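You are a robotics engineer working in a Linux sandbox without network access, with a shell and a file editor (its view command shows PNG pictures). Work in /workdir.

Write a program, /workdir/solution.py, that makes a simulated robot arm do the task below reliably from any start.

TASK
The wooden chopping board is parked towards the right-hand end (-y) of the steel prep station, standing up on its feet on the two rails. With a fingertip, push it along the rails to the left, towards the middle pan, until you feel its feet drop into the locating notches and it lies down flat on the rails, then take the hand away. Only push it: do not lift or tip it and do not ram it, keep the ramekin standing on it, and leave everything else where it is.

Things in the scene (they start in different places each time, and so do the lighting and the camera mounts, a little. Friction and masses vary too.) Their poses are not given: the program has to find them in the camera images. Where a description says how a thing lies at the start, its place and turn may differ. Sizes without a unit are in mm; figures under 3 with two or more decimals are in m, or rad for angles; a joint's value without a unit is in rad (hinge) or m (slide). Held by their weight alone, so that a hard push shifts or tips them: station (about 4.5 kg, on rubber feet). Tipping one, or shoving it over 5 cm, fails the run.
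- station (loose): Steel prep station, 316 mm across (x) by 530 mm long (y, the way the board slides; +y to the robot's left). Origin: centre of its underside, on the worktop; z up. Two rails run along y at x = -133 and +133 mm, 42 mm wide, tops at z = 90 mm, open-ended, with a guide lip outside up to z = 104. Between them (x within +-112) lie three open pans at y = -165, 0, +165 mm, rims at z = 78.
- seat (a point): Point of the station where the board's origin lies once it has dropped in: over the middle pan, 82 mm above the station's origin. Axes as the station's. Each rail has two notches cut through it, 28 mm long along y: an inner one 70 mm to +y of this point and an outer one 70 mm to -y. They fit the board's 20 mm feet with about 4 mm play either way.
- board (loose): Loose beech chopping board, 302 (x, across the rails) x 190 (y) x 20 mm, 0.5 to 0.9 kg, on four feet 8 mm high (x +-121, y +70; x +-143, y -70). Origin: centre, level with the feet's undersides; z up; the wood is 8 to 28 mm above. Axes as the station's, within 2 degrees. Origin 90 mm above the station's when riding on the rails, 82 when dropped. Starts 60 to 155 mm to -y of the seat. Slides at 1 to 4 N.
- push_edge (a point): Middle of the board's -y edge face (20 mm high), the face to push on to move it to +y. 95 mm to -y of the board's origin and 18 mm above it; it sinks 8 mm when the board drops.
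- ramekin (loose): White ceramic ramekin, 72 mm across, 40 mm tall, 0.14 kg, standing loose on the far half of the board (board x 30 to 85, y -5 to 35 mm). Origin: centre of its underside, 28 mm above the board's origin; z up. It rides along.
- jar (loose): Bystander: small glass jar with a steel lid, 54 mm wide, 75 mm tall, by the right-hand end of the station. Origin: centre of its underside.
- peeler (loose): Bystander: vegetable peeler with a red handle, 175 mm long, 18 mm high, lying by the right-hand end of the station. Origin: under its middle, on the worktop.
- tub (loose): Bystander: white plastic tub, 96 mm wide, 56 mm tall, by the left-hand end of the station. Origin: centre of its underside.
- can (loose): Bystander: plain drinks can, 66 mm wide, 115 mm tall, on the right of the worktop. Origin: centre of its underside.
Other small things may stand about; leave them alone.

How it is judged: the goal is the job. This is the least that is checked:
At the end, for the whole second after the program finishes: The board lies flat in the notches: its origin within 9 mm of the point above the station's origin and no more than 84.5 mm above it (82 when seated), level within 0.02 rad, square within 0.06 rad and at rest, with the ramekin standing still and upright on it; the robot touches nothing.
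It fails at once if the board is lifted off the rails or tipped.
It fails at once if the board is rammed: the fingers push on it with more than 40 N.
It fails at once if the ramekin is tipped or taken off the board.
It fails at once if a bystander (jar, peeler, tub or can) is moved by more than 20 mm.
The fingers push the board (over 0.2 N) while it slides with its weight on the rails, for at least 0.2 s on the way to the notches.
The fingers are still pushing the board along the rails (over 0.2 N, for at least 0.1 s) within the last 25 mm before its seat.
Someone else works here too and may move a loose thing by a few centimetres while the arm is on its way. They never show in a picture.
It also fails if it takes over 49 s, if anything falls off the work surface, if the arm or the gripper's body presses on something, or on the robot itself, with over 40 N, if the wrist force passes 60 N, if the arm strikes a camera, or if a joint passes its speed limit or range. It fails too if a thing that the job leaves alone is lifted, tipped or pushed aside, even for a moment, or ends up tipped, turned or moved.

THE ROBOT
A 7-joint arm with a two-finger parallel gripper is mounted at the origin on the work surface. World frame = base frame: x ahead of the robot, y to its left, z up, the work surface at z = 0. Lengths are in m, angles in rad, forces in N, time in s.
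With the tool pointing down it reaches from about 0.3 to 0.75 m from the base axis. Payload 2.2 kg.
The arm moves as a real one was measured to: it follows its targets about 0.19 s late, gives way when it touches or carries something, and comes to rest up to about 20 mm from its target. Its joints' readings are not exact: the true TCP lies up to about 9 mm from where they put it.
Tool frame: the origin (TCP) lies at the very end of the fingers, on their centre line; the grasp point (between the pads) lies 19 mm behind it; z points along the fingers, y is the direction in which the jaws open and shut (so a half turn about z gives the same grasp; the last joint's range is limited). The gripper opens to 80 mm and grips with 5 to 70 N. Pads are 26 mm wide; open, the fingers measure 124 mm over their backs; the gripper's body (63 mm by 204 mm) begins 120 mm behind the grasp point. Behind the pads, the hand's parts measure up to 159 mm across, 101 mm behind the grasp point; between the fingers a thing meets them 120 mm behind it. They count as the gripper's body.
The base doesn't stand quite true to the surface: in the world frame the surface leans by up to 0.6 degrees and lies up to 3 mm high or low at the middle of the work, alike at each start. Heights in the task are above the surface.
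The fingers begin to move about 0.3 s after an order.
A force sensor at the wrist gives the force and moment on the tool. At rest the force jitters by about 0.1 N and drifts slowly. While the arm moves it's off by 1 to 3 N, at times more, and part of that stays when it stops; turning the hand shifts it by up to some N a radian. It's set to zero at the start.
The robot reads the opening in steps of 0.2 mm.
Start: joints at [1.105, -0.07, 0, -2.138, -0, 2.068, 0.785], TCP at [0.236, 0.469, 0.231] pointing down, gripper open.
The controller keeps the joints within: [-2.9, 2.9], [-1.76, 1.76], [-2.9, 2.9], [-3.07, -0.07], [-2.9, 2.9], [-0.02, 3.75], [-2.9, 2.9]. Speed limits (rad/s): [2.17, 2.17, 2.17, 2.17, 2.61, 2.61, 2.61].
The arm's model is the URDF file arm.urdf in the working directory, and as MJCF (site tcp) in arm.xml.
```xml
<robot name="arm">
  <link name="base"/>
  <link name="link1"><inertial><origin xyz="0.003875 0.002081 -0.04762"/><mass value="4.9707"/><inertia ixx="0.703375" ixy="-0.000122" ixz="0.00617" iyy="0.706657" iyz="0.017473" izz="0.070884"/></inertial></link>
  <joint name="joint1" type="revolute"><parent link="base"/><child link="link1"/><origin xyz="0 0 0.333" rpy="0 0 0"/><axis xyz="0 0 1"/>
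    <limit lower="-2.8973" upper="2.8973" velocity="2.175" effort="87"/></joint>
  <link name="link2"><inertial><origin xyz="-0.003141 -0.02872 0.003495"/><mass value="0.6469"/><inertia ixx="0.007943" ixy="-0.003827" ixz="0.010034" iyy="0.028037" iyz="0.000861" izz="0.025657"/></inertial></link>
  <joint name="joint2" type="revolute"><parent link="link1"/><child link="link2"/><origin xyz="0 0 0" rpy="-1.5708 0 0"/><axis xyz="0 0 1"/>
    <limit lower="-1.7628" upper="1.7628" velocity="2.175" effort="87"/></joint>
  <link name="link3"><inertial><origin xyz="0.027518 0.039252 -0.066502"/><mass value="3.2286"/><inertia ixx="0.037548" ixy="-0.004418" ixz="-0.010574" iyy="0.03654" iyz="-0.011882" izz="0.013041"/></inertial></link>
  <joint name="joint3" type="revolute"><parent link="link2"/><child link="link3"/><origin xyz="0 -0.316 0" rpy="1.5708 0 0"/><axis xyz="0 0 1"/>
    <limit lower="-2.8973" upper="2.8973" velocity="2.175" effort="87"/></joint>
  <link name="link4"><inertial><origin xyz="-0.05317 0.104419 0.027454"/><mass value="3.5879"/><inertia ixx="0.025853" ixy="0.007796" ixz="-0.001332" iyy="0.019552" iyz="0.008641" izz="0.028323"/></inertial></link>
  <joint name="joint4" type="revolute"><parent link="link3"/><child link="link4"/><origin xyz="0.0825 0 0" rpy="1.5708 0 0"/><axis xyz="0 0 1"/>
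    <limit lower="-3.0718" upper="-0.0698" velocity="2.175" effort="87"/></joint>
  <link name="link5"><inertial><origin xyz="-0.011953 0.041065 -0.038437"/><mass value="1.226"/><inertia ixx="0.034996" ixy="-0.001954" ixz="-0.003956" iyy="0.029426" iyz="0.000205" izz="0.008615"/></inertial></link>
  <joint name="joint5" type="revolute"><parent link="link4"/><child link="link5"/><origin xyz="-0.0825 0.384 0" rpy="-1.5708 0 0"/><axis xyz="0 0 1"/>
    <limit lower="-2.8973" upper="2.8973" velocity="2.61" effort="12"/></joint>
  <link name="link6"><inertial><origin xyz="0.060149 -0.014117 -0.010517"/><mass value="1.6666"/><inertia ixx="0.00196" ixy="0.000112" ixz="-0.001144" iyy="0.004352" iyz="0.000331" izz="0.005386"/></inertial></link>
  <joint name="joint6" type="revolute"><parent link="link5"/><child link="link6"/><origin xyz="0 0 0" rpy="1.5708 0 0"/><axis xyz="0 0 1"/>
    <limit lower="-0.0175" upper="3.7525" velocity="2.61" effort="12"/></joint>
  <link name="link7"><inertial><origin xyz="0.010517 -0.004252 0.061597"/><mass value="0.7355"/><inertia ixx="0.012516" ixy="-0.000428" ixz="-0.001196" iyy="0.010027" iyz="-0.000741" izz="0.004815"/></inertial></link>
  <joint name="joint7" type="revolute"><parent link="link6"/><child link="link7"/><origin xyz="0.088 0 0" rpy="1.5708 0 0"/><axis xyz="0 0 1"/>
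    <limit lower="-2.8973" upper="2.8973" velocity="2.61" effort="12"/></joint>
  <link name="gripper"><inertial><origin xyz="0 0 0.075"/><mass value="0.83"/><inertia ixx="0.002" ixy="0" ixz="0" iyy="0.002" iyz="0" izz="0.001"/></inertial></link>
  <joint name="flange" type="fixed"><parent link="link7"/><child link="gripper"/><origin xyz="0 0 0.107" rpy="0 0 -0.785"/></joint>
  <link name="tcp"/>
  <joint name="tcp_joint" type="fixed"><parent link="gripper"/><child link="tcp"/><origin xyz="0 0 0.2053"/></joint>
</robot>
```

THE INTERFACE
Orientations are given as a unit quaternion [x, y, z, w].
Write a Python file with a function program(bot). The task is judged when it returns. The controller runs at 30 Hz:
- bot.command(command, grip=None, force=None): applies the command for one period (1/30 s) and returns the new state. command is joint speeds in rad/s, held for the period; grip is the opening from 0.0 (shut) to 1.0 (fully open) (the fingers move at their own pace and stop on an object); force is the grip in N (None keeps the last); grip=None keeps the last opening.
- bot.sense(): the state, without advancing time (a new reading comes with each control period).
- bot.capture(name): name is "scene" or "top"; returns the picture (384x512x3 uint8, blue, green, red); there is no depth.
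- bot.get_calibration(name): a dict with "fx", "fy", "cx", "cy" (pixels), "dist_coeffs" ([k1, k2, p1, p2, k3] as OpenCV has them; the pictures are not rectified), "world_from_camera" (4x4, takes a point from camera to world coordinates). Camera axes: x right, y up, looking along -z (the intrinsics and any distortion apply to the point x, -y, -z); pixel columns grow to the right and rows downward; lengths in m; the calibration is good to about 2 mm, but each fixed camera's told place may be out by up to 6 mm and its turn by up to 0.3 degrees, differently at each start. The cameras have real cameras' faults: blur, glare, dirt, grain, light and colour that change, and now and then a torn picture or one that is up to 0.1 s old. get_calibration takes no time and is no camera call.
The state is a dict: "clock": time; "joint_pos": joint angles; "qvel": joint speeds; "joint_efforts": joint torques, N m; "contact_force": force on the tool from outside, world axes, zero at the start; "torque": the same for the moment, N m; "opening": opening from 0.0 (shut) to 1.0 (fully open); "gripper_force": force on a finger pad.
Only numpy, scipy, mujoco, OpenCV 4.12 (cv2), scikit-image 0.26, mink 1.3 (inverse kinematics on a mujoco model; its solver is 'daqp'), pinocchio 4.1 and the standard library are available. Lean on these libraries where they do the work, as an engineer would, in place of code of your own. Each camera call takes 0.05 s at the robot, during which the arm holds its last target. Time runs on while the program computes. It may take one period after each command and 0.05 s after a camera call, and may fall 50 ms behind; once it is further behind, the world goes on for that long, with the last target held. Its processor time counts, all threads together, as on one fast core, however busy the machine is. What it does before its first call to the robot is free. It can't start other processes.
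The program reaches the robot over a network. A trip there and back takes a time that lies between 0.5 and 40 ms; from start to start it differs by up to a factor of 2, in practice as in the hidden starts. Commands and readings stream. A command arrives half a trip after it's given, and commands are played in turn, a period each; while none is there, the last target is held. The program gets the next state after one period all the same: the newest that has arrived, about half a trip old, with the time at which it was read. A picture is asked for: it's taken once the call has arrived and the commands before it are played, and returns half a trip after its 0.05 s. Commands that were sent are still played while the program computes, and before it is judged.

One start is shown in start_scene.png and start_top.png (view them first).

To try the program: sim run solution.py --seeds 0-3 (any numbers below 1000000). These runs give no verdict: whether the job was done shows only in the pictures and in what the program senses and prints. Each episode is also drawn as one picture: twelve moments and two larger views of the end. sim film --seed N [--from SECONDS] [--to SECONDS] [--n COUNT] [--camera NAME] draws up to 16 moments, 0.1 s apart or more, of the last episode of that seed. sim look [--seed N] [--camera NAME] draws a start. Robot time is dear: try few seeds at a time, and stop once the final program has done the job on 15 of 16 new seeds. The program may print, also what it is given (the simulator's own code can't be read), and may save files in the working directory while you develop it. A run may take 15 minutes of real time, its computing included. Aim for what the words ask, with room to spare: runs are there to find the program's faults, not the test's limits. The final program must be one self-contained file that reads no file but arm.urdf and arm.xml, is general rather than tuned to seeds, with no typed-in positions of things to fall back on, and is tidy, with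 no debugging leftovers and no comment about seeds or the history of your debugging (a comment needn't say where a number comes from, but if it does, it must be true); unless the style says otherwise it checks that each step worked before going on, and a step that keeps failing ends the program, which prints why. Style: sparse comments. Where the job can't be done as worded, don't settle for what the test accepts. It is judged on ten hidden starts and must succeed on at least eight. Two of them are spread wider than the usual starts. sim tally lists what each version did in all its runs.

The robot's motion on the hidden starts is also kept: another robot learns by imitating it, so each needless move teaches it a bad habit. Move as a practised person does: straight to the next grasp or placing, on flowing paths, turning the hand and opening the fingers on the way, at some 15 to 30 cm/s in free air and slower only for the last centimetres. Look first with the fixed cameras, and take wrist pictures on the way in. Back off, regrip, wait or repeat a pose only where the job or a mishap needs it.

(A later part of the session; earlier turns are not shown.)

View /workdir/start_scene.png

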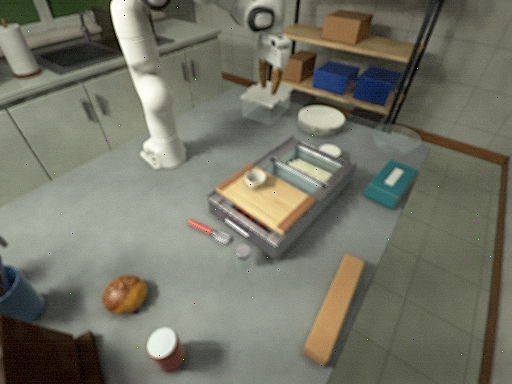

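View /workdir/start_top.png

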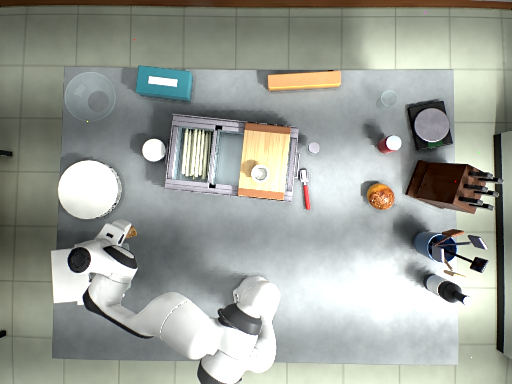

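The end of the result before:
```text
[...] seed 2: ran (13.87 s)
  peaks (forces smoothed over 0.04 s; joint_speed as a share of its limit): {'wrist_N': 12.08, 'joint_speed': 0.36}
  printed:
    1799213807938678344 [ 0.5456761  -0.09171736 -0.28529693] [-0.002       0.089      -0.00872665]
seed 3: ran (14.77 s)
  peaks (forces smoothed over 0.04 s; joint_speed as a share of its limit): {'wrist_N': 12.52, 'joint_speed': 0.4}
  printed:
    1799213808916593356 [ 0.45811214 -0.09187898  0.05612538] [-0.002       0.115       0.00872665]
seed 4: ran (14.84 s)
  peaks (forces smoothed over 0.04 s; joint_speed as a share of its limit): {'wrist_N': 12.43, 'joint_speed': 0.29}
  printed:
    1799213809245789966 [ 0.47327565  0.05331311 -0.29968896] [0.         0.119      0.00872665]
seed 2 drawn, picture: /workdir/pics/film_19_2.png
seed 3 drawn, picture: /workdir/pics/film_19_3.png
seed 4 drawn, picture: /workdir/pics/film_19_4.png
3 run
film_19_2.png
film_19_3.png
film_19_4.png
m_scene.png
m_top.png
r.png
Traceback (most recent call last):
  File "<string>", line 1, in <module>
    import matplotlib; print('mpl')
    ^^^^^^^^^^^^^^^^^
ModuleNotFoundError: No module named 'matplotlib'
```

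```bash
cd /workdir; cat > pl.py <<'E'
import cv2,numpy as np
def plot(t,Y,title,w=640,h=280):
    Y=np.asarray(Y).reshape(len(t),-1);im=np.full((h,w,3),255,np.uint8);lo,hi=Y.min(),Y.max()+1e-9
    X=lambda a:40+(a-t[0])/(t[-1]-t[0])*(w-45);Z=lambda a:h-15-(a-lo)/(hi-lo)*(h-30)
    st=min(s*10.**e for e in range(-3,4) for s in(1,2,5) if s*10.**e>(hi-lo)/10)
    for v in np.arange(np.ceil(lo/st)*st,hi,st):
        cv2.line(im,(40,int(Z(v))),(w,int(Z(v))),(220,)*3);cv2.putText(im,'%g'%round(v,3),(0,int(Z(v))+4),0,.4,0)
    for v in range(int(t[0])+1,int(t[-1])+1):
        cv2.line(im,(int(X(v)),0),(int(X(v)),h),(220,)*3);cv2.putText(im,str(v),(int(X(v)),h-2),0,.4,0)
    for y,c in zip(Y.T,[(0,0,255),(0,150,0),(255,0,0),(0,0,0),(200,0,200),(0,160,220),(180,180,0)]):
        cv2.polylines(im,[np.c_[X(t),Z(y)].astype(np.int32)],False,c,1,cv2.LINE_AA)
    cv2.putText(im,title,(50,12),0,.45,0);return im
E
cat > a1.py <<'E'
import pickle,glob
from pl import *
C=[];P=[]
for f in sorted(glob.glob('data/e*.pkl'))[-3:]:
    d=pickle.load(open(f,'rb'));L=d['L'];u=d['d'][:3];R=np.array([np.cross(u,[0,0,1]),u,[0,0,1]])
    t=np.array([l[0]['clock'] for l in L]);F=np.array([l[0]['contact_force'] for l in L])@R.T
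    r=np.array([l[1][:3] for l in L])@R.T;p=np.array([l[2] for l in L])@R.T
    dl=lambda r:np.array([np.interp(t-.19,t,c) for c in r.T]).T
    qe=np.array([l[0]['joint_pos'] for l in L])-dl(np.array([l[3] for l in L]))
    C.append(np.vstack([plot(t,F,'F lat,push,z'),plot(t,(p-dl(r))*1e3,'err'),plot(t,np.clip(np.gradient(p,axis=0)*3e4,-100,100),'v'),plot(t,np.clip(qe*1e3,-30,30),'qe')]))
    for n,(x,y) in {'top':(150,60),'scene':(160,90)}.items():
        P.append(np.hstack([cv2.resize(i[1][n][y:y+160,x:x+240],None,fx=2,fy=2,interpolation=2) for i in d['I'][1:]]))
cv2.imwrite('pics/p.png',np.hstack(C));cv2.imwrite('pics/i.png',np.vstack(P))
E
python3 a1.py
```

View /workdir/pics/p.png

View /workdir/pics/i.png

View /workdir/pics/film_19_3.png

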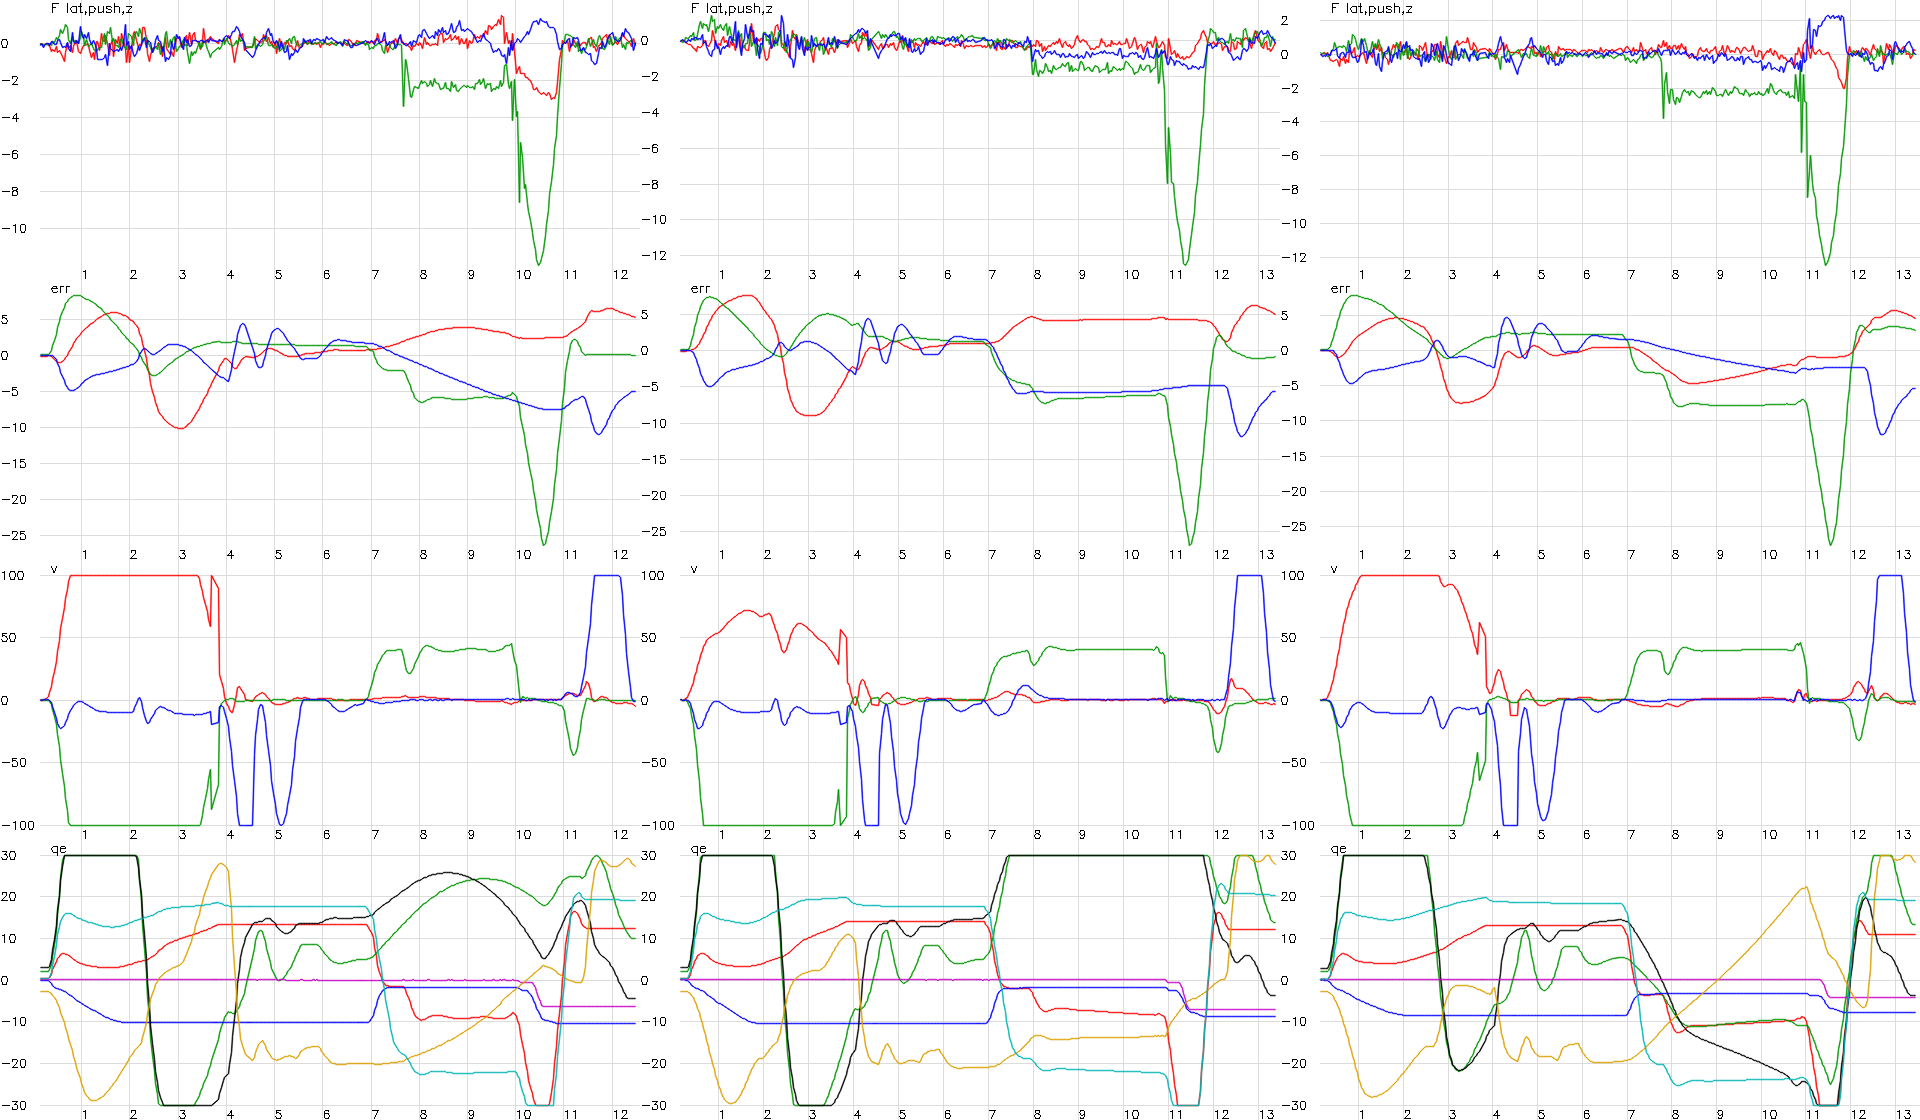

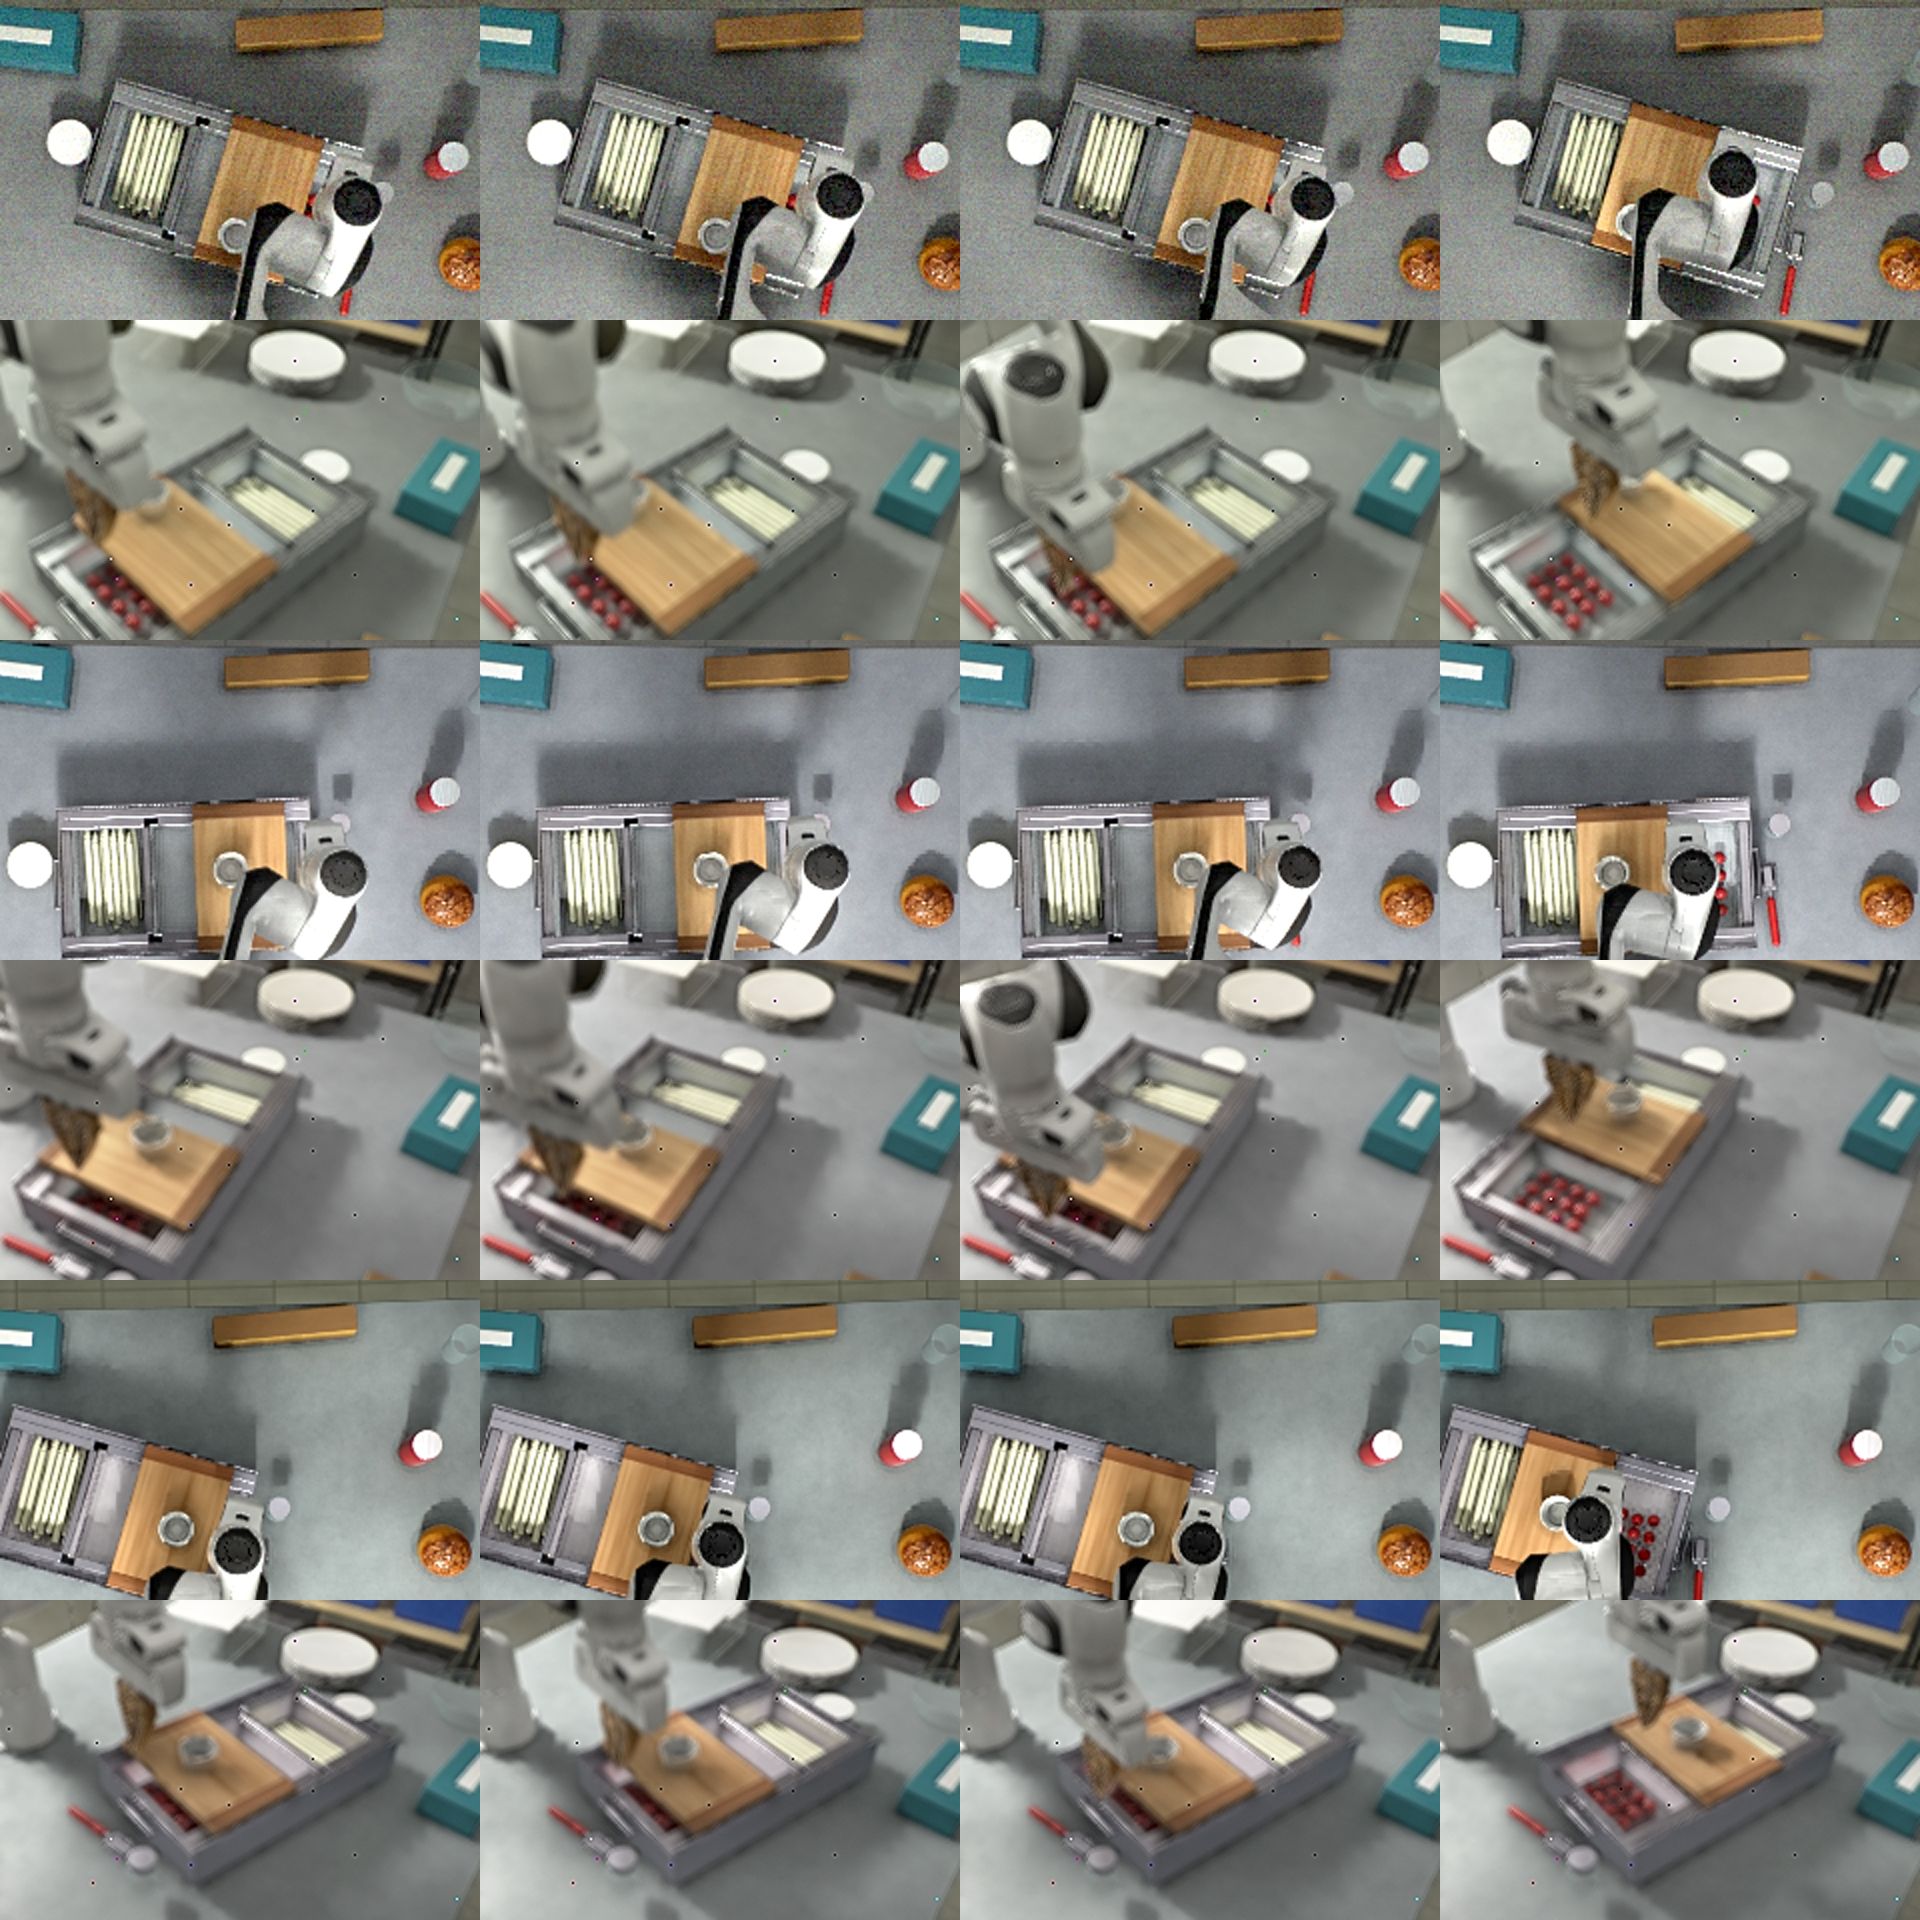

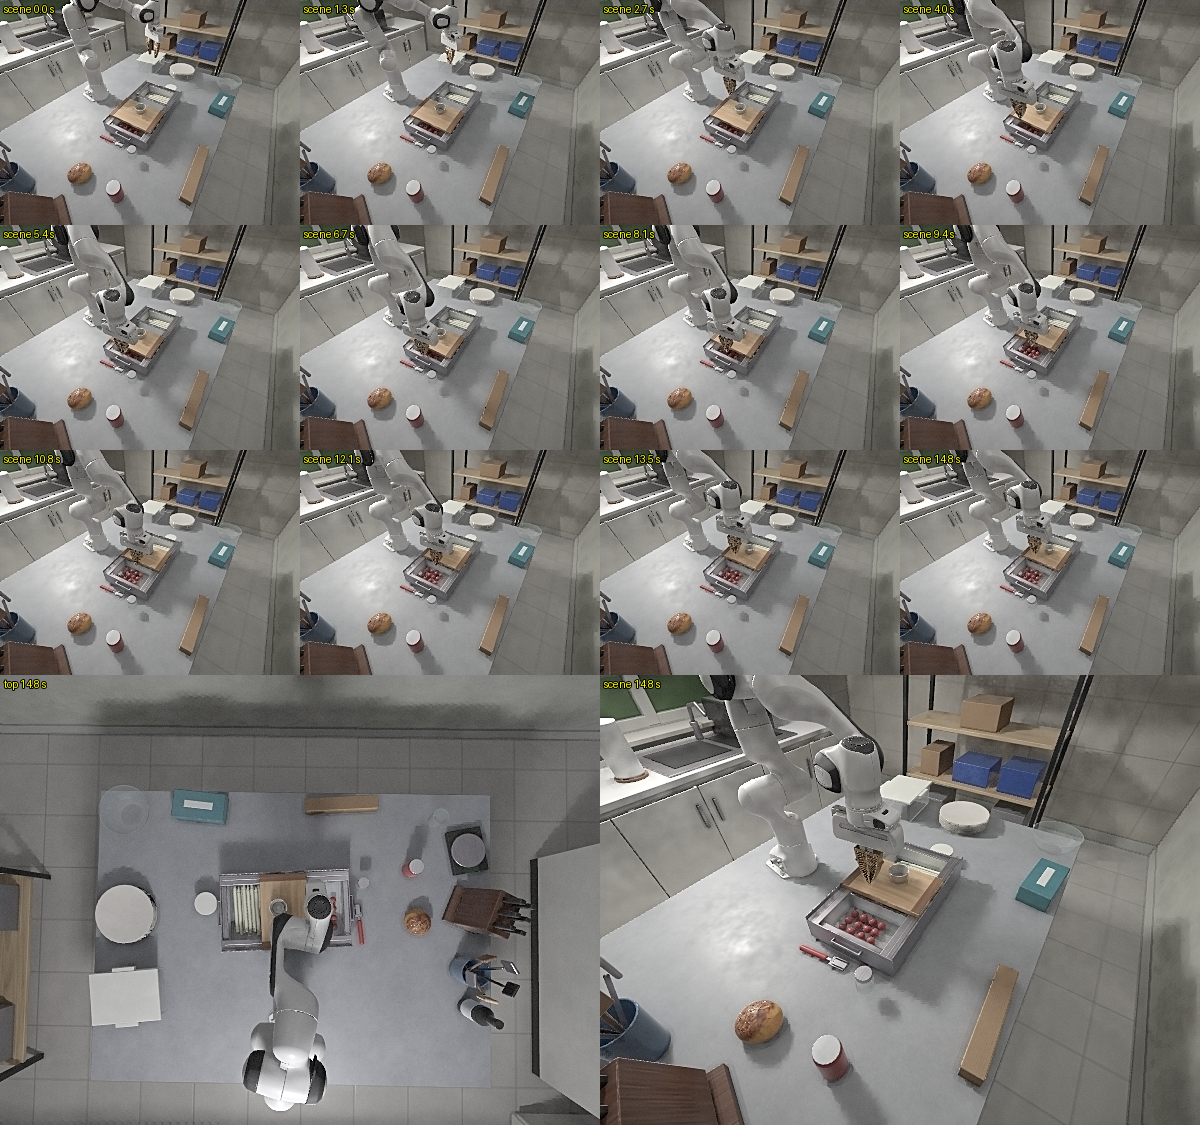

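```bash
cd /workdir; cat > solution.py <<'E'
"""Push the chopping board along the prep station's rails until its feet drop into the notches."""
from collections import deque

import cv2
import mujoco
import numpy as np
from scipy.ndimage import gaussian_filter1d, map_coordinates
from scipy.optimize import least_squares
from scipy.spatial.transform import Rotation

cv2.setNumThreads(1)

BOARD_HALF = np.array([0.151, 0.095])
BOARD_THICK = 0.020
RIDING_TOP, SEATED_TOP = 0.118, 0.110
RAIL_TOP, LIP_TOP = 0.090, 0.104
INNER_NOTCH = np.array([0.121, 0.070])

DT = 1 / 30
LAG = 0.19
TIP_HALF = 0.010
STANDOFF = 0.032
CLEAR_Z, LOOK_Z, TOUCH_Z, FINISH_Z = 0.200, 0.150, 0.099, 0.094
TRAVEL_SPEED, VERTICAL_SPEED, NEAR_SPEED = 0.28, 0.16, 0.09
TOUCH_SPEED, SLIDE_SPEED, SEAT_SPEED = 0.045, 0.08, 0.03
BUMP_FORCE, STOP_FORCE, MAX_FORCE = 4.0, 7.5, 15.0
SEAT_WINDOW = 0.025
SEAT_TOLERANCE = 0.009
ATTEMPTS = 3

CELL = 0.006
SEARCH_X = np.arange(0.10, 1.00, CELL)
SEARCH_Y = np.arange(-0.62, 0.56, CELL)
SEARCH_YAWS = np.radians(np.arange(-48, 49, 4))

# Spheres (link, centre, radius) that cover the arm, to mask it out of the pictures.
ARM_HULL = [
    ("link4", (0, 0, 0), 0.10), ("link5", (0, 0, -0.29), 0.075), ("link5", (0, 0.03, -0.20), 0.075),
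    ("link5", (0, 0.08, -0.13), 0.05), ("link5", (0, 0.085, -0.07), 0.05), ("link5", (0, 0.065, 0), 0.07),
    ("link6", (0, 0, 0), 0.07), ("link7", (0, 0, -0.06), 0.055), ("link7", (0, 0, 0), 0.06),
    ("link7", (0, 0, 0.07), 0.06), ("gripper", (0, 0.07, 0.035), 0.05), ("gripper", (0, -0.07, 0.035), 0.05),
    ("gripper", (0, 0, 0.06), 0.055), ("gripper", (0, 0, 0.135), 0.035), ("gripper", (0, 0, 0.185), 0.028),
]


class Failure(Exception):
    pass


def rot(yaw):
    c, s = np.cos(yaw), np.sin(yaw)
    return np.array([[c, -s], [s, c]])


def place(pose, xy, z):
    """World points at height z for points xy in the planar frame pose = (x, y, yaw)."""
    xy = np.asarray(xy) @ rot(pose[2]).T + pose[:2]
    return np.concatenate([xy, np.broadcast_to(z, xy.shape[:-1])[..., None]], -1)


def local(pose, points):
    return (points[..., :2] - pose[:2]) @ rot(pose[2])


def grid(xs, ys):
    return np.stack(np.meshgrid(xs, ys, indexing="ij"), -1)


def best_index(scores):
    return np.unravel_index(scores.argmax(), scores.shape)


def board_template(yaw):
    span = np.arange(-34, 35) * CELL
    outside = (np.abs(grid(span, span) @ rot(yaw)) - BOARD_HALF).max(-1)
    inner, ring = outside < 0, (outside > 0.004) & (outside < 0.028)
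    return (inner / inner.sum() - ring / ring.sum()).astype(np.float32)


def board_outline():
    points, normals = [], []
    for normal in np.array([[1, 0], [-1, 0], [0, 1], [0, -1]]):
        tangent = np.abs(normal[::-1])
        reach = tangent @ BOARD_HALF - 0.012
        for along in np.arange(-reach, reach, 0.007):
            points.append(normal * BOARD_HALF + along * tangent)
            normals.append(normal)
    return np.array(points), np.array(normals)


TEMPLATES = [board_template(yaw) for yaw in SEARCH_YAWS]
EDGE, EDGE_NORMAL = board_outline()


class View:
    """One picture, to be sampled at world points."""

    def __init__(self, image, cal, hull):
        self.cal = cal
        self.frame = np.asarray(cal["world_from_camera"])
        b, g, r = cv2.split(cv2.GaussianBlur(image.astype(np.float32), (0, 0), 0.7))
        self.grey = (b + g + r) / 3
        worktop = np.s_[90:290:4, 130:380:4]
        b, r = (c * np.median((g[worktop] + 1) / (c[worktop] + 1)) for c in (b, r))
        self.wood = np.clip(np.minimum(r - b, 3 * (g - b)) / (r + 30), 0, None)
        self.clear = np.ones_like(self.grey)
        for centre, radius in hull:
            depth = (self.frame[:3, 3] - centre) @ self.frame[:3, 2]
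            if depth > radius:
                u, v = self.project(centre)
                cv2.circle(self.clear, (round(u), round(v)), int(cal["fx"] * radius / depth) + 1, 0, -1)

    def project(self, points):
        p = (points - self.frame[:3, 3]) @ self.frame[:3, :3]
        x, y = p[..., 0] / -p[..., 2], p[..., 1] / p[..., 2]
        k1, k2, p1, p2, k3 = self.cal["dist_coeffs"]
        r2 = np.minimum(x * x + y * y, 1.0)
        gain = 1 + r2 * (k1 + r2 * (k2 + r2 * k3))
        u = x * gain + 2 * p1 * x * y + p2 * (r2 + 2 * x * x)
        v = y * gain + 2 * p2 * x * y + p1 * (r2 + 2 * y * y)
        return np.stack([self.cal["fx"] * u + self.cal["cx"], self.cal["fy"] * v + self.cal["cy"]], -1)

    def sample(self, layer, points):
        """The layer's values at the points, and which of them are in plain sight."""
        uv = self.project(points).astype(np.float32)
        return (cv2.remap(layer, uv, None, cv2.INTER_LINEAR),
                cv2.remap(self.clear, uv, None, cv2.INTER_LINEAR) > 0.99)


def search_board(views, top):
    """Rough pose of the best board-sized patch of wood colour."""
    points = place(np.zeros(3), grid(SEARCH_X, SEARCH_Y), top)
    total, count = 0.04, 0.1  # hidden cells count as undecided
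    for view in views:
        wood, seen = view.sample(view.wood, points)
        level = max(np.percentile(wood[seen], 97), 0.08)
        total = total + np.clip(1.6 * wood / level - 0.3, 0, 1) * seen
        count = count + seen
    evidence = (total / count).astype(np.float32)
    scores = np.array([cv2.matchTemplate(evidence, t, cv2.TM_CCORR) for t in TEMPLATES])
    if scores.max() < 0.25:
        raise Failure("no board in sight")
    k, i, j = best_index(scores)
    half = len(TEMPLATES[k]) // 2
    return np.array([SEARCH_X[i + half], SEARCH_Y[j + half], SEARCH_YAWS[k]])


def fit_board(view, pose, top):
    """The pose refined on the board's silhouette, or None if too little of that shows."""
    for reach in (0.024, 0.012):
        facing = ((local(pose, view.frame[:3, 3]) - EDGE) * EDGE_NORMAL).sum(1) > 0
        lowest = np.where(EDGE_NORMAL[:, 0] != 0, LIP_TOP, top - BOARD_THICK)
        across = np.arange(-reach, reach, 0.001)[:, None] * EDGE_NORMAL[:, None]
        points = place(pose, EDGE[:, None] + across, np.where(facing, lowest, top)[:, None])
        wood, seen = view.sample(view.wood, points)
        fall = -gaussian_filter1d(wood, 3, axis=1, order=1, mode="nearest")
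        use = seen.all(1) & (fall.max(1) > 0)
        if use.sum() < 20:
            return None
        use &= fall.max(1) > 0.25 * np.percentile(fall[use].max(1), 75)
        found = points[use, fall[use].argmax(1)]
        fit = least_squares(lambda p: ((local(p, found) - EDGE[use]) * EDGE_NORMAL[use]).sum(1),
                            pose, loss="cauchy", f_scale=reach / 6, x_scale=[1, 1, 8], max_nfev=12)
        pose = fit.x
    support = np.abs(EDGE_NORMAL[use][np.abs(fit.fun) < 0.004]).sum(0)
    return pose if support[0] >= 8 and support[1] >= 12 else None


def find_board(views, top):
    rough = search_board(views, top)
    for view in views:
        pose = fit_board(view, rough, top)
        if pose is not None:
            return pose
    raise Failure("the board's outline is unclear")


def find_seat(view, board):
    """Pose of the seat, from the two dark inner notches ahead of the board."""
    step = 0.002
    xs, ys = np.arange(-0.170, 0.171, step), np.arange(0.070, 0.320, step)
    grey, seen = view.sample(view.grey, place(board, grid(xs, ys), RAIL_TOP))
    spot = cv2.blur(grey, (11, 7))
    outboard = np.where(xs[:, None] > 0, np.roll(spot, -9, 0), np.roll(spot, 9, 0))
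    rail = np.min([np.roll(spot, 12, 1), np.roll(spot, -12, 1), outboard], 0)
    dark = np.sqrt(np.clip((rail - spot) / (rail + 10), 0, None) * seen)
    x, y, yaw = np.meshgrid(np.arange(-0.010, 0.011, step), np.arange(0.025, 0.215, 0.001),
                            np.radians(np.arange(-3, 3.1, 0.5)), indexing="ij")
    scores = 0
    for side in (-1, 1):
        nx = x + side * INNER_NOTCH[0] * np.cos(yaw) - INNER_NOTCH[1] * np.sin(yaw)
        ny = y + side * INNER_NOTCH[0] * np.sin(yaw) + INNER_NOTCH[1] * np.cos(yaw)
        scores = scores + map_coordinates(dark, [(nx - xs[0]) / step, (ny - ys[0]) / step], order=1) / 2
    k = best_index(scores)
    if scores[k] <= 1.2 * scores[np.abs(y - y[k]) > 0.02].max():
        raise Failure("the notches do not stand out")
    return np.append(place(board, [x[k], y[k]], 0)[:2], board[2] + yaw[k])


class Station:
    """Keeps track of the seat by the look of the station's left end, which the board never covers."""

    STEP = 0.003

    def __init__(self, view, board):
        self.seat = find_seat(view, board)
        self.patch = self.left_end(view, self.seat, 0)

    def left_end(self, view, pose, margin):
        xs, ys = np.arange(-55 - margin, 56 + margin), np.arange(38 - margin, 92 + margin)
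        grey, seen = view.sample(view.grey, place(pose, grid(xs, ys) * self.STEP, RAIL_TOP))
        detail = grey - cv2.blur(grey, (9, 9))
        return detail / np.sqrt(cv2.blur(detail * detail, (11, 11)) + 16) * seen

    def match(self, view, turns, margin):
        poses = [self.seat + [0, 0, turn] for turn in np.radians(turns)]
        scores = np.array([cv2.matchTemplate(self.left_end(view, pose, margin), self.patch, cv2.TM_CCOEFF_NORMED)
                           for pose in poses])
        k, i, j = best_index(scores)
        shift = np.array([i - margin, j - margin]) * self.STEP
        return scores.max(), np.append(place(poses[k], shift, 0)[:2], poses[k][2])

    def track(self, view):
        score, seat = self.match(view, [0], 1)
        if score < 0.8:
            score, seat = self.match(view, np.arange(-12, 12.1, 1.5), 24)
        if score < 0.35:
            raise Failure("lost sight of the station")
        self.seat = seat


class Eyes:
    def __init__(self, bot, arm):
        self.bot, self.arm = bot, arm
        self.board = self.station = None

    @property
    def seat(self):
        return self.station.seat

    @property
    def gap(self):
        """How far the board still has to go."""
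        return -local(self.seat, self.board)[1]

    def measure(self, cameras, top):
        views = [View(self.bot.capture(name), self.bot.get_calibration(name), self.arm.hull()) for name in cameras]
        board = find_board(views, top)
        if self.station is None:
            self.station = Station(views[0], board)
        else:
            self.station.track(views[0])
        if abs(local(self.seat, board)[0]) > 0.025 or abs(board[2] - self.seat[2]) > 0.1:
            raise Failure("the board does not line up with the rails")
        self.board = board

    def look(self, top=RIDING_TOP):
        for tries_left in reversed(range(ATTEMPTS)):
            try:
                return self.measure(("top", "scene"), top)
            except Failure:
                if not tries_left:
                    raise

    def still_there(self):
        """A glance, quick enough to take on the move."""
        before = self.board
        try:
            self.measure(("top",), RIDING_TOP)
        except Failure:
            return False
        return np.linalg.norm(local(before, self.board)) < 0.008


class Stroke:
    """A straight displacement (x, y, z, yaw) with eased ends. Overlapping strokes add up to curves."""

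    def __init__(self, delta, speed, ramp):
        ease = np.hanning(round(ramp / DT) + 2)[1:-1]
        seconds = max(np.linalg.norm(delta[:3]) / speed, abs(delta[3]), DT)
        profile = np.convolve(np.ones(int(np.ceil(seconds / DT))), ease)
        self.steps = deque(np.outer(profile / profile.sum(), delta))


class Arm:
    """Moves the shut fingers, pointing down, along a reference (x, y, z, yaw)."""

    def __init__(self, bot):
        self.model = mujoco.MjModel.from_xml_path("arm.xml")
        self.data = mujoco.MjData(self.model)
        self.site = self.model.site("tcp").id
        self.bot = bot
        state = bot.sense()
        self.target = np.array(state["joint_pos"])
        self.tcp, axes = self.forward(self.target)
        self.ref = np.append(self.tcp, np.arctan2(axes[1, 0], axes[0, 0]))
        self.goal = self.ref.copy()
        self.strokes = []
        self.trim = np.zeros(3)
        self.history = deque([np.append(state["clock"], self.tcp)], 20)
        self.forces = deque([state["contact_force"]], 12)
        self.force_zero = np.zeros(3)

    def forward(self, joints):
        self.data.qpos[:] = joints
        mujoco.mj_kinematics(self.model, self.data)
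        mujoco.mj_comPos(self.model, self.data)
        return self.data.site_xpos[self.site].copy(), self.data.site_xmat[self.site].reshape(3, 3).copy()

    def inverse(self, point, yaw):
        wanted = Rotation.from_euler("xz", [np.pi, yaw]).as_matrix()
        joints, jacobian = self.target.copy(), np.zeros((6, 7))
        for _ in range(2):
            tcp, axes = self.forward(joints)
            mujoco.mj_jacSite(self.model, self.data, jacobian[:3], jacobian[3:], self.site)
            jacobian[:, 2] = 0  # the elbow stays upright
            error = np.append(point - tcp, Rotation.from_matrix(wanted @ axes.T).as_rotvec())
            joints += jacobian.T @ np.linalg.solve(jacobian @ jacobian.T + 1e-4 * np.eye(6), error)
        return np.clip(joints, self.model.jnt_range[:, 0] + 0.05, self.model.jnt_range[:, 1] - 0.05)

    def hull(self):
        self.forward(self.bot.sense()["joint_pos"])
        return [(self.data.body(link).xpos + self.data.body(link).xmat.reshape(3, 3) @ centre, radius)
                for link, centre, radius in ARM_HULL]

    @property
    def force(self):
        return np.mean(list(self.forces)[-2:], 0) - self.force_zero

    @property
    def remaining(self):
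        return np.linalg.norm((self.goal - self.ref)[:3]) if self.strokes else 0.0

    def tare(self):
        self.force_zero = np.median(self.forces, 0)

    def head_for(self, speed, xy=None, z=None, yaw=None, ramp=0.4):
        goal = self.goal.copy()
        for part, value in ((np.s_[:2], xy), (2, z), (3, yaw)):
            if value is not None:
                goal[part] = value
        self.strokes.append(Stroke(goal - self.goal, speed, ramp))
        self.goal = goal

    def halt(self):
        self.strokes, self.goal = [], self.ref.copy()

    def tick(self, direction=np.zeros(3), speed=0.0):
        """One period of the running strokes, plus a push along direction, in which the arm is left to give."""
        feed = np.append(direction * speed * DT, 0)
        self.goal = self.goal + feed
        self.ref = self.ref + feed + sum(stroke.steps.popleft() for stroke in self.strokes)
        self.strokes = [stroke for stroke in self.strokes if stroke.steps]
        rates = (self.inverse(self.ref[:3] + self.trim, self.ref[3]) - self.target) / DT
        rates /= max(1.0, np.abs(rates).max() / 1.6)
        self.target += rates * DT
        state = self.bot.command(rates, grip=0.0, force=20.0)
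        self.tcp = self.forward(state["joint_pos"])[0]
        self.forces.append(state["contact_force"])
        # Trim out the tracking error, taken against where the reference was one lag ago.
        self.history.append(np.append(state["clock"], self.ref[:3]))
        clocks, *path = np.transpose(self.history)
        error = np.array([np.interp(state["clock"] - LAG, clocks, p) for p in path]) - self.tcp
        error -= direction * (error @ direction)
        self.trim = np.clip(self.trim + 2.2 * DT * error, -0.02, 0.02)

    def run(self, until=0.0):
        while self.remaining > until:
            self.tick()
            if np.linalg.norm(self.force) > 2 * MAX_FORCE:
                raise Failure("the hand ran into something")


def rail_axis(seat):
    return np.append(rot(seat[2])[:, 1], 0)


def head_behind_board(arm, eyes, speed, ramp):
    spot = place(eyes.board, [0, -BOARD_HALF[1] - TIP_HALF - STANDOFF], 0)
    arm.head_for(speed, xy=spot[:2], yaw=eyes.seat[2] + np.pi / 2, ramp=ramp)


def approach(arm, eyes):
    """Swing over the board and down behind its edge. False if the fingers land on something."""
    head_behind_board(arm, eyes, TRAVEL_SPEED, 0.6)
    arm.run(until=0.05)
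    arm.head_for(VERTICAL_SPEED, z=LOOK_Z)
    arm.run(until=0.02)
    if not eyes.still_there():
        eyes.look()
        head_behind_board(arm, eyes, VERTICAL_SPEED, 0.3)
        arm.run(until=0.01)
    arm.tare()
    arm.head_for(NEAR_SPEED, z=TOUCH_Z, ramp=0.3)
    while arm.remaining > 0.006:
        arm.tick()
        if arm.force[2] > BUMP_FORCE:
            return False
    return True


def push(arm, eyes):
    """Slide the board along the rails. True once it is felt to stop dead at the seat."""
    axis = rail_axis(eyes.seat)
    progress = deque(maxlen=7)
    speed = 0.0
    # Sinking slowly keeps the fingers' friction from holding the board up.
    arm.head_for((TOUCH_Z - FINISH_Z) / 2.0, z=FINISH_Z)
    for _ in range(round(8 / DT)):
        to_go = -local(eyes.seat, arm.tcp)[1] - BOARD_HALF[1] - TIP_HALF
        progress.append(to_go)
        resistance = -arm.force @ axis
        at_seat = abs(to_go) < SEAT_WINDOW
        stalled = len(progress) == progress.maxlen and progress[0] - to_go < 0.002
        if resistance > MAX_FORCE or (at_seat and stalled and resistance > STOP_FORCE):
            return at_seat
        if to_go < -SEAT_WINDOW or arm.force[2] > BUMP_FORCE + max(resistance, 0):
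            return False
        wanted = min(np.interp(eyes.gap - to_go, [0, 0.015], [TOUCH_SPEED, SLIDE_SPEED]),
                     np.interp(to_go, [0.025, 0.050], [SEAT_SPEED, SLIDE_SPEED]))
        speed += np.clip(wanted - speed, -0.2 * DT, 0.2 * DT)
        arm.tick(axis, speed)
    return False


def withdraw(arm, eyes):
    """Ease off the board's edge before rising, so as not to drag it up."""
    axis = rail_axis(eyes.seat)
    arm.halt()
    arm.head_for(NEAR_SPEED, xy=(arm.tcp - 0.025 * axis)[:2], ramp=0.25)
    while arm.remaining > 0 and -arm.force @ axis > 1.5:
        arm.tick(axis)
    arm.head_for(VERTICAL_SPEED, z=CLEAR_Z)
    arm.run()


def seat_board(arm, eyes):
    eyes.look()
    for _ in range(ATTEMPTS):
        print(f"The board is {eyes.gap * 1000:.0f} mm from its seat.")
        arrived = approach(arm, eyes)
        caught = arrived and push(arm, eyes)
        withdraw(arm, eyes)
        eyes.look(SEATED_TOP if caught else RIDING_TOP)
        if not arrived:
            trouble = "the fingers met something on the way down"
        elif not caught:
            trouble = "the board was not felt to catch in the notches"
        elif abs(eyes.gap) > SEAT_TOLERANCE:
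            trouble = "the board stopped away from its seat"
        else:
            print(f"Done: the board caught in the notches, {abs(eyes.gap) * 1000:.0f} mm from their centre.")
            return
        print(f"Attempt failed: {trouble}.")
    raise Failure(trouble)


def program(bot):
    arm = Arm(bot)
    try:
        seat_board(arm, Eyes(bot, arm))
    except Failure as reason:
        print(f"Stopped: {reason}.")
E
cat > dev_tail.py <<'E'

import pickle,time
_prog=program;LOG=dict(L=[],I=[],M=[])
_t=Arm.tick
def _tick(s,*a):
    _t(s,*a);LOG['L'].append((s.bot.sense(),s.ref.copy(),s.tcp.copy(),s.target.copy(),len(a)))
Arm.tick=_tick
_v=View.__init__
def _vi(s,im,cal,h):
    LOG['I'].append((im,cal,h));_v(s,im,cal,h)
View.__init__=_vi
_m=Eyes.measure
def _me(s,c,top):
    t=time.process_time();k=np.array([1e3,1e3,57.3])
    try:_m(s,c,top)
    except Failure as e: print('  fail',e);raise
    LOG['M'].append((s.board,s.seat));LOG['d']=rail_axis(s.seat)
    print('  t%.2f'%s.bot.sense()['clock'],len(c),(s.board*k).round(1),(s.seat*k).round(1),'gap %.1f cpu %.0f'%(s.gap*1e3,(time.process_time()-t)*1e3))
Eyes.measure=_me
_p=push
def push(a,e):
    r=_p(a,e);print('  push',r,(local(e.seat,a.tcp)*1e3).round(1),a.tcp[2].round(4),a.force.round(1),a.force_zero.round(1));return r
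def program(bot):
    _prog(bot);k='%d'%time.time_ns();print(k);pickle.dump(LOG,open('data/d%s.pkl'%k,'wb'))
E
cat > t3.py <<'E'
import pickle,glob,time
from solution import *
k=np.array([1e3,1e3,57.3]);P=[]
class B:
    def sense(s):return s.i[0]
    def capture(s,n):return s.i[1][n]
    def get_calibration(s,n):return d['cal'][n]
for f in sorted(glob.glob('data/e*.pkl')):
    d=pickle.load(open(f,'rb'));b=B();b.i=d['I'][0];a=Arm(b);e=Eyes(b,a)
    for j,b.i in enumerate(d['I']):
        t=time.process_time();e.measure(('top','scene') if j in(0,4) else ('top',),.11 if j==4 else .118);t=time.process_time()-t
        v=View(b.capture('top'),d['cal']['top'],a.hull())
        print(j,(e.board*k).round(1),(e.seat*k).round(1),'%.1f %.0fms %.2f'%(e.gap*1e3,t*1e3,e.station.match(v,[0],1)[0]))
E
python3 t3.py
```

```text
0 [545.6 -91.7 -16.3] [568.8  -5.7 -16.8] 89.0 31ms 0.99
1 [547.4 -91.  -16.6] [568.8  -5.7 -16.8] 87.8 15ms 0.96
2 [547.1 -91.4 -16.4] [568.8  -5.7 -16.8] 88.2 16ms 0.96
3 [546.7 -91.  -16.7] [568.8  -5.7 -16.8] 88.1 15ms 0.96
4 [574.8  -2.5 -16.2] [568.8  -5.7 -16.8] -4.8 20ms 0.95
0 [458.2 -91.9   3.2] [449.8  22.8   3.7] 115.0 27ms 0.98
1 [459.6 -90.7   3. ] [449.8  22.8   3.7] 113.8 16ms 0.97
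2 [459.5 -90.9   3. ] [449.8  22.8   3.7] 114.1 14ms 0.97
3 [459.6 -90.8   3. ] [449.8  22.8   3.7] 114.0 14ms 0.97
4 [451.5  28.3   2.3] [449.8  22.8   3.7] -5.4 18ms 0.96
0 [473.2  53.3 -17.2] [508.4 167.  -16.7] 119.0 24ms 0.99
1 [473.9  53.9 -17.2] [508.4 167.  -16.7] 118.3 14ms 0.99
2 [474.   53.9 -17.3] [508.4 167.  -16.7] 118.3 14ms 0.99
3 [474.1  53.8 -17.3] [508.4 167.  -16.7] 118.3 14ms 0.99
4 [510.2 172.4 -16.9] [508.4 167.  -16.7] -5.6 16ms 0.97
```

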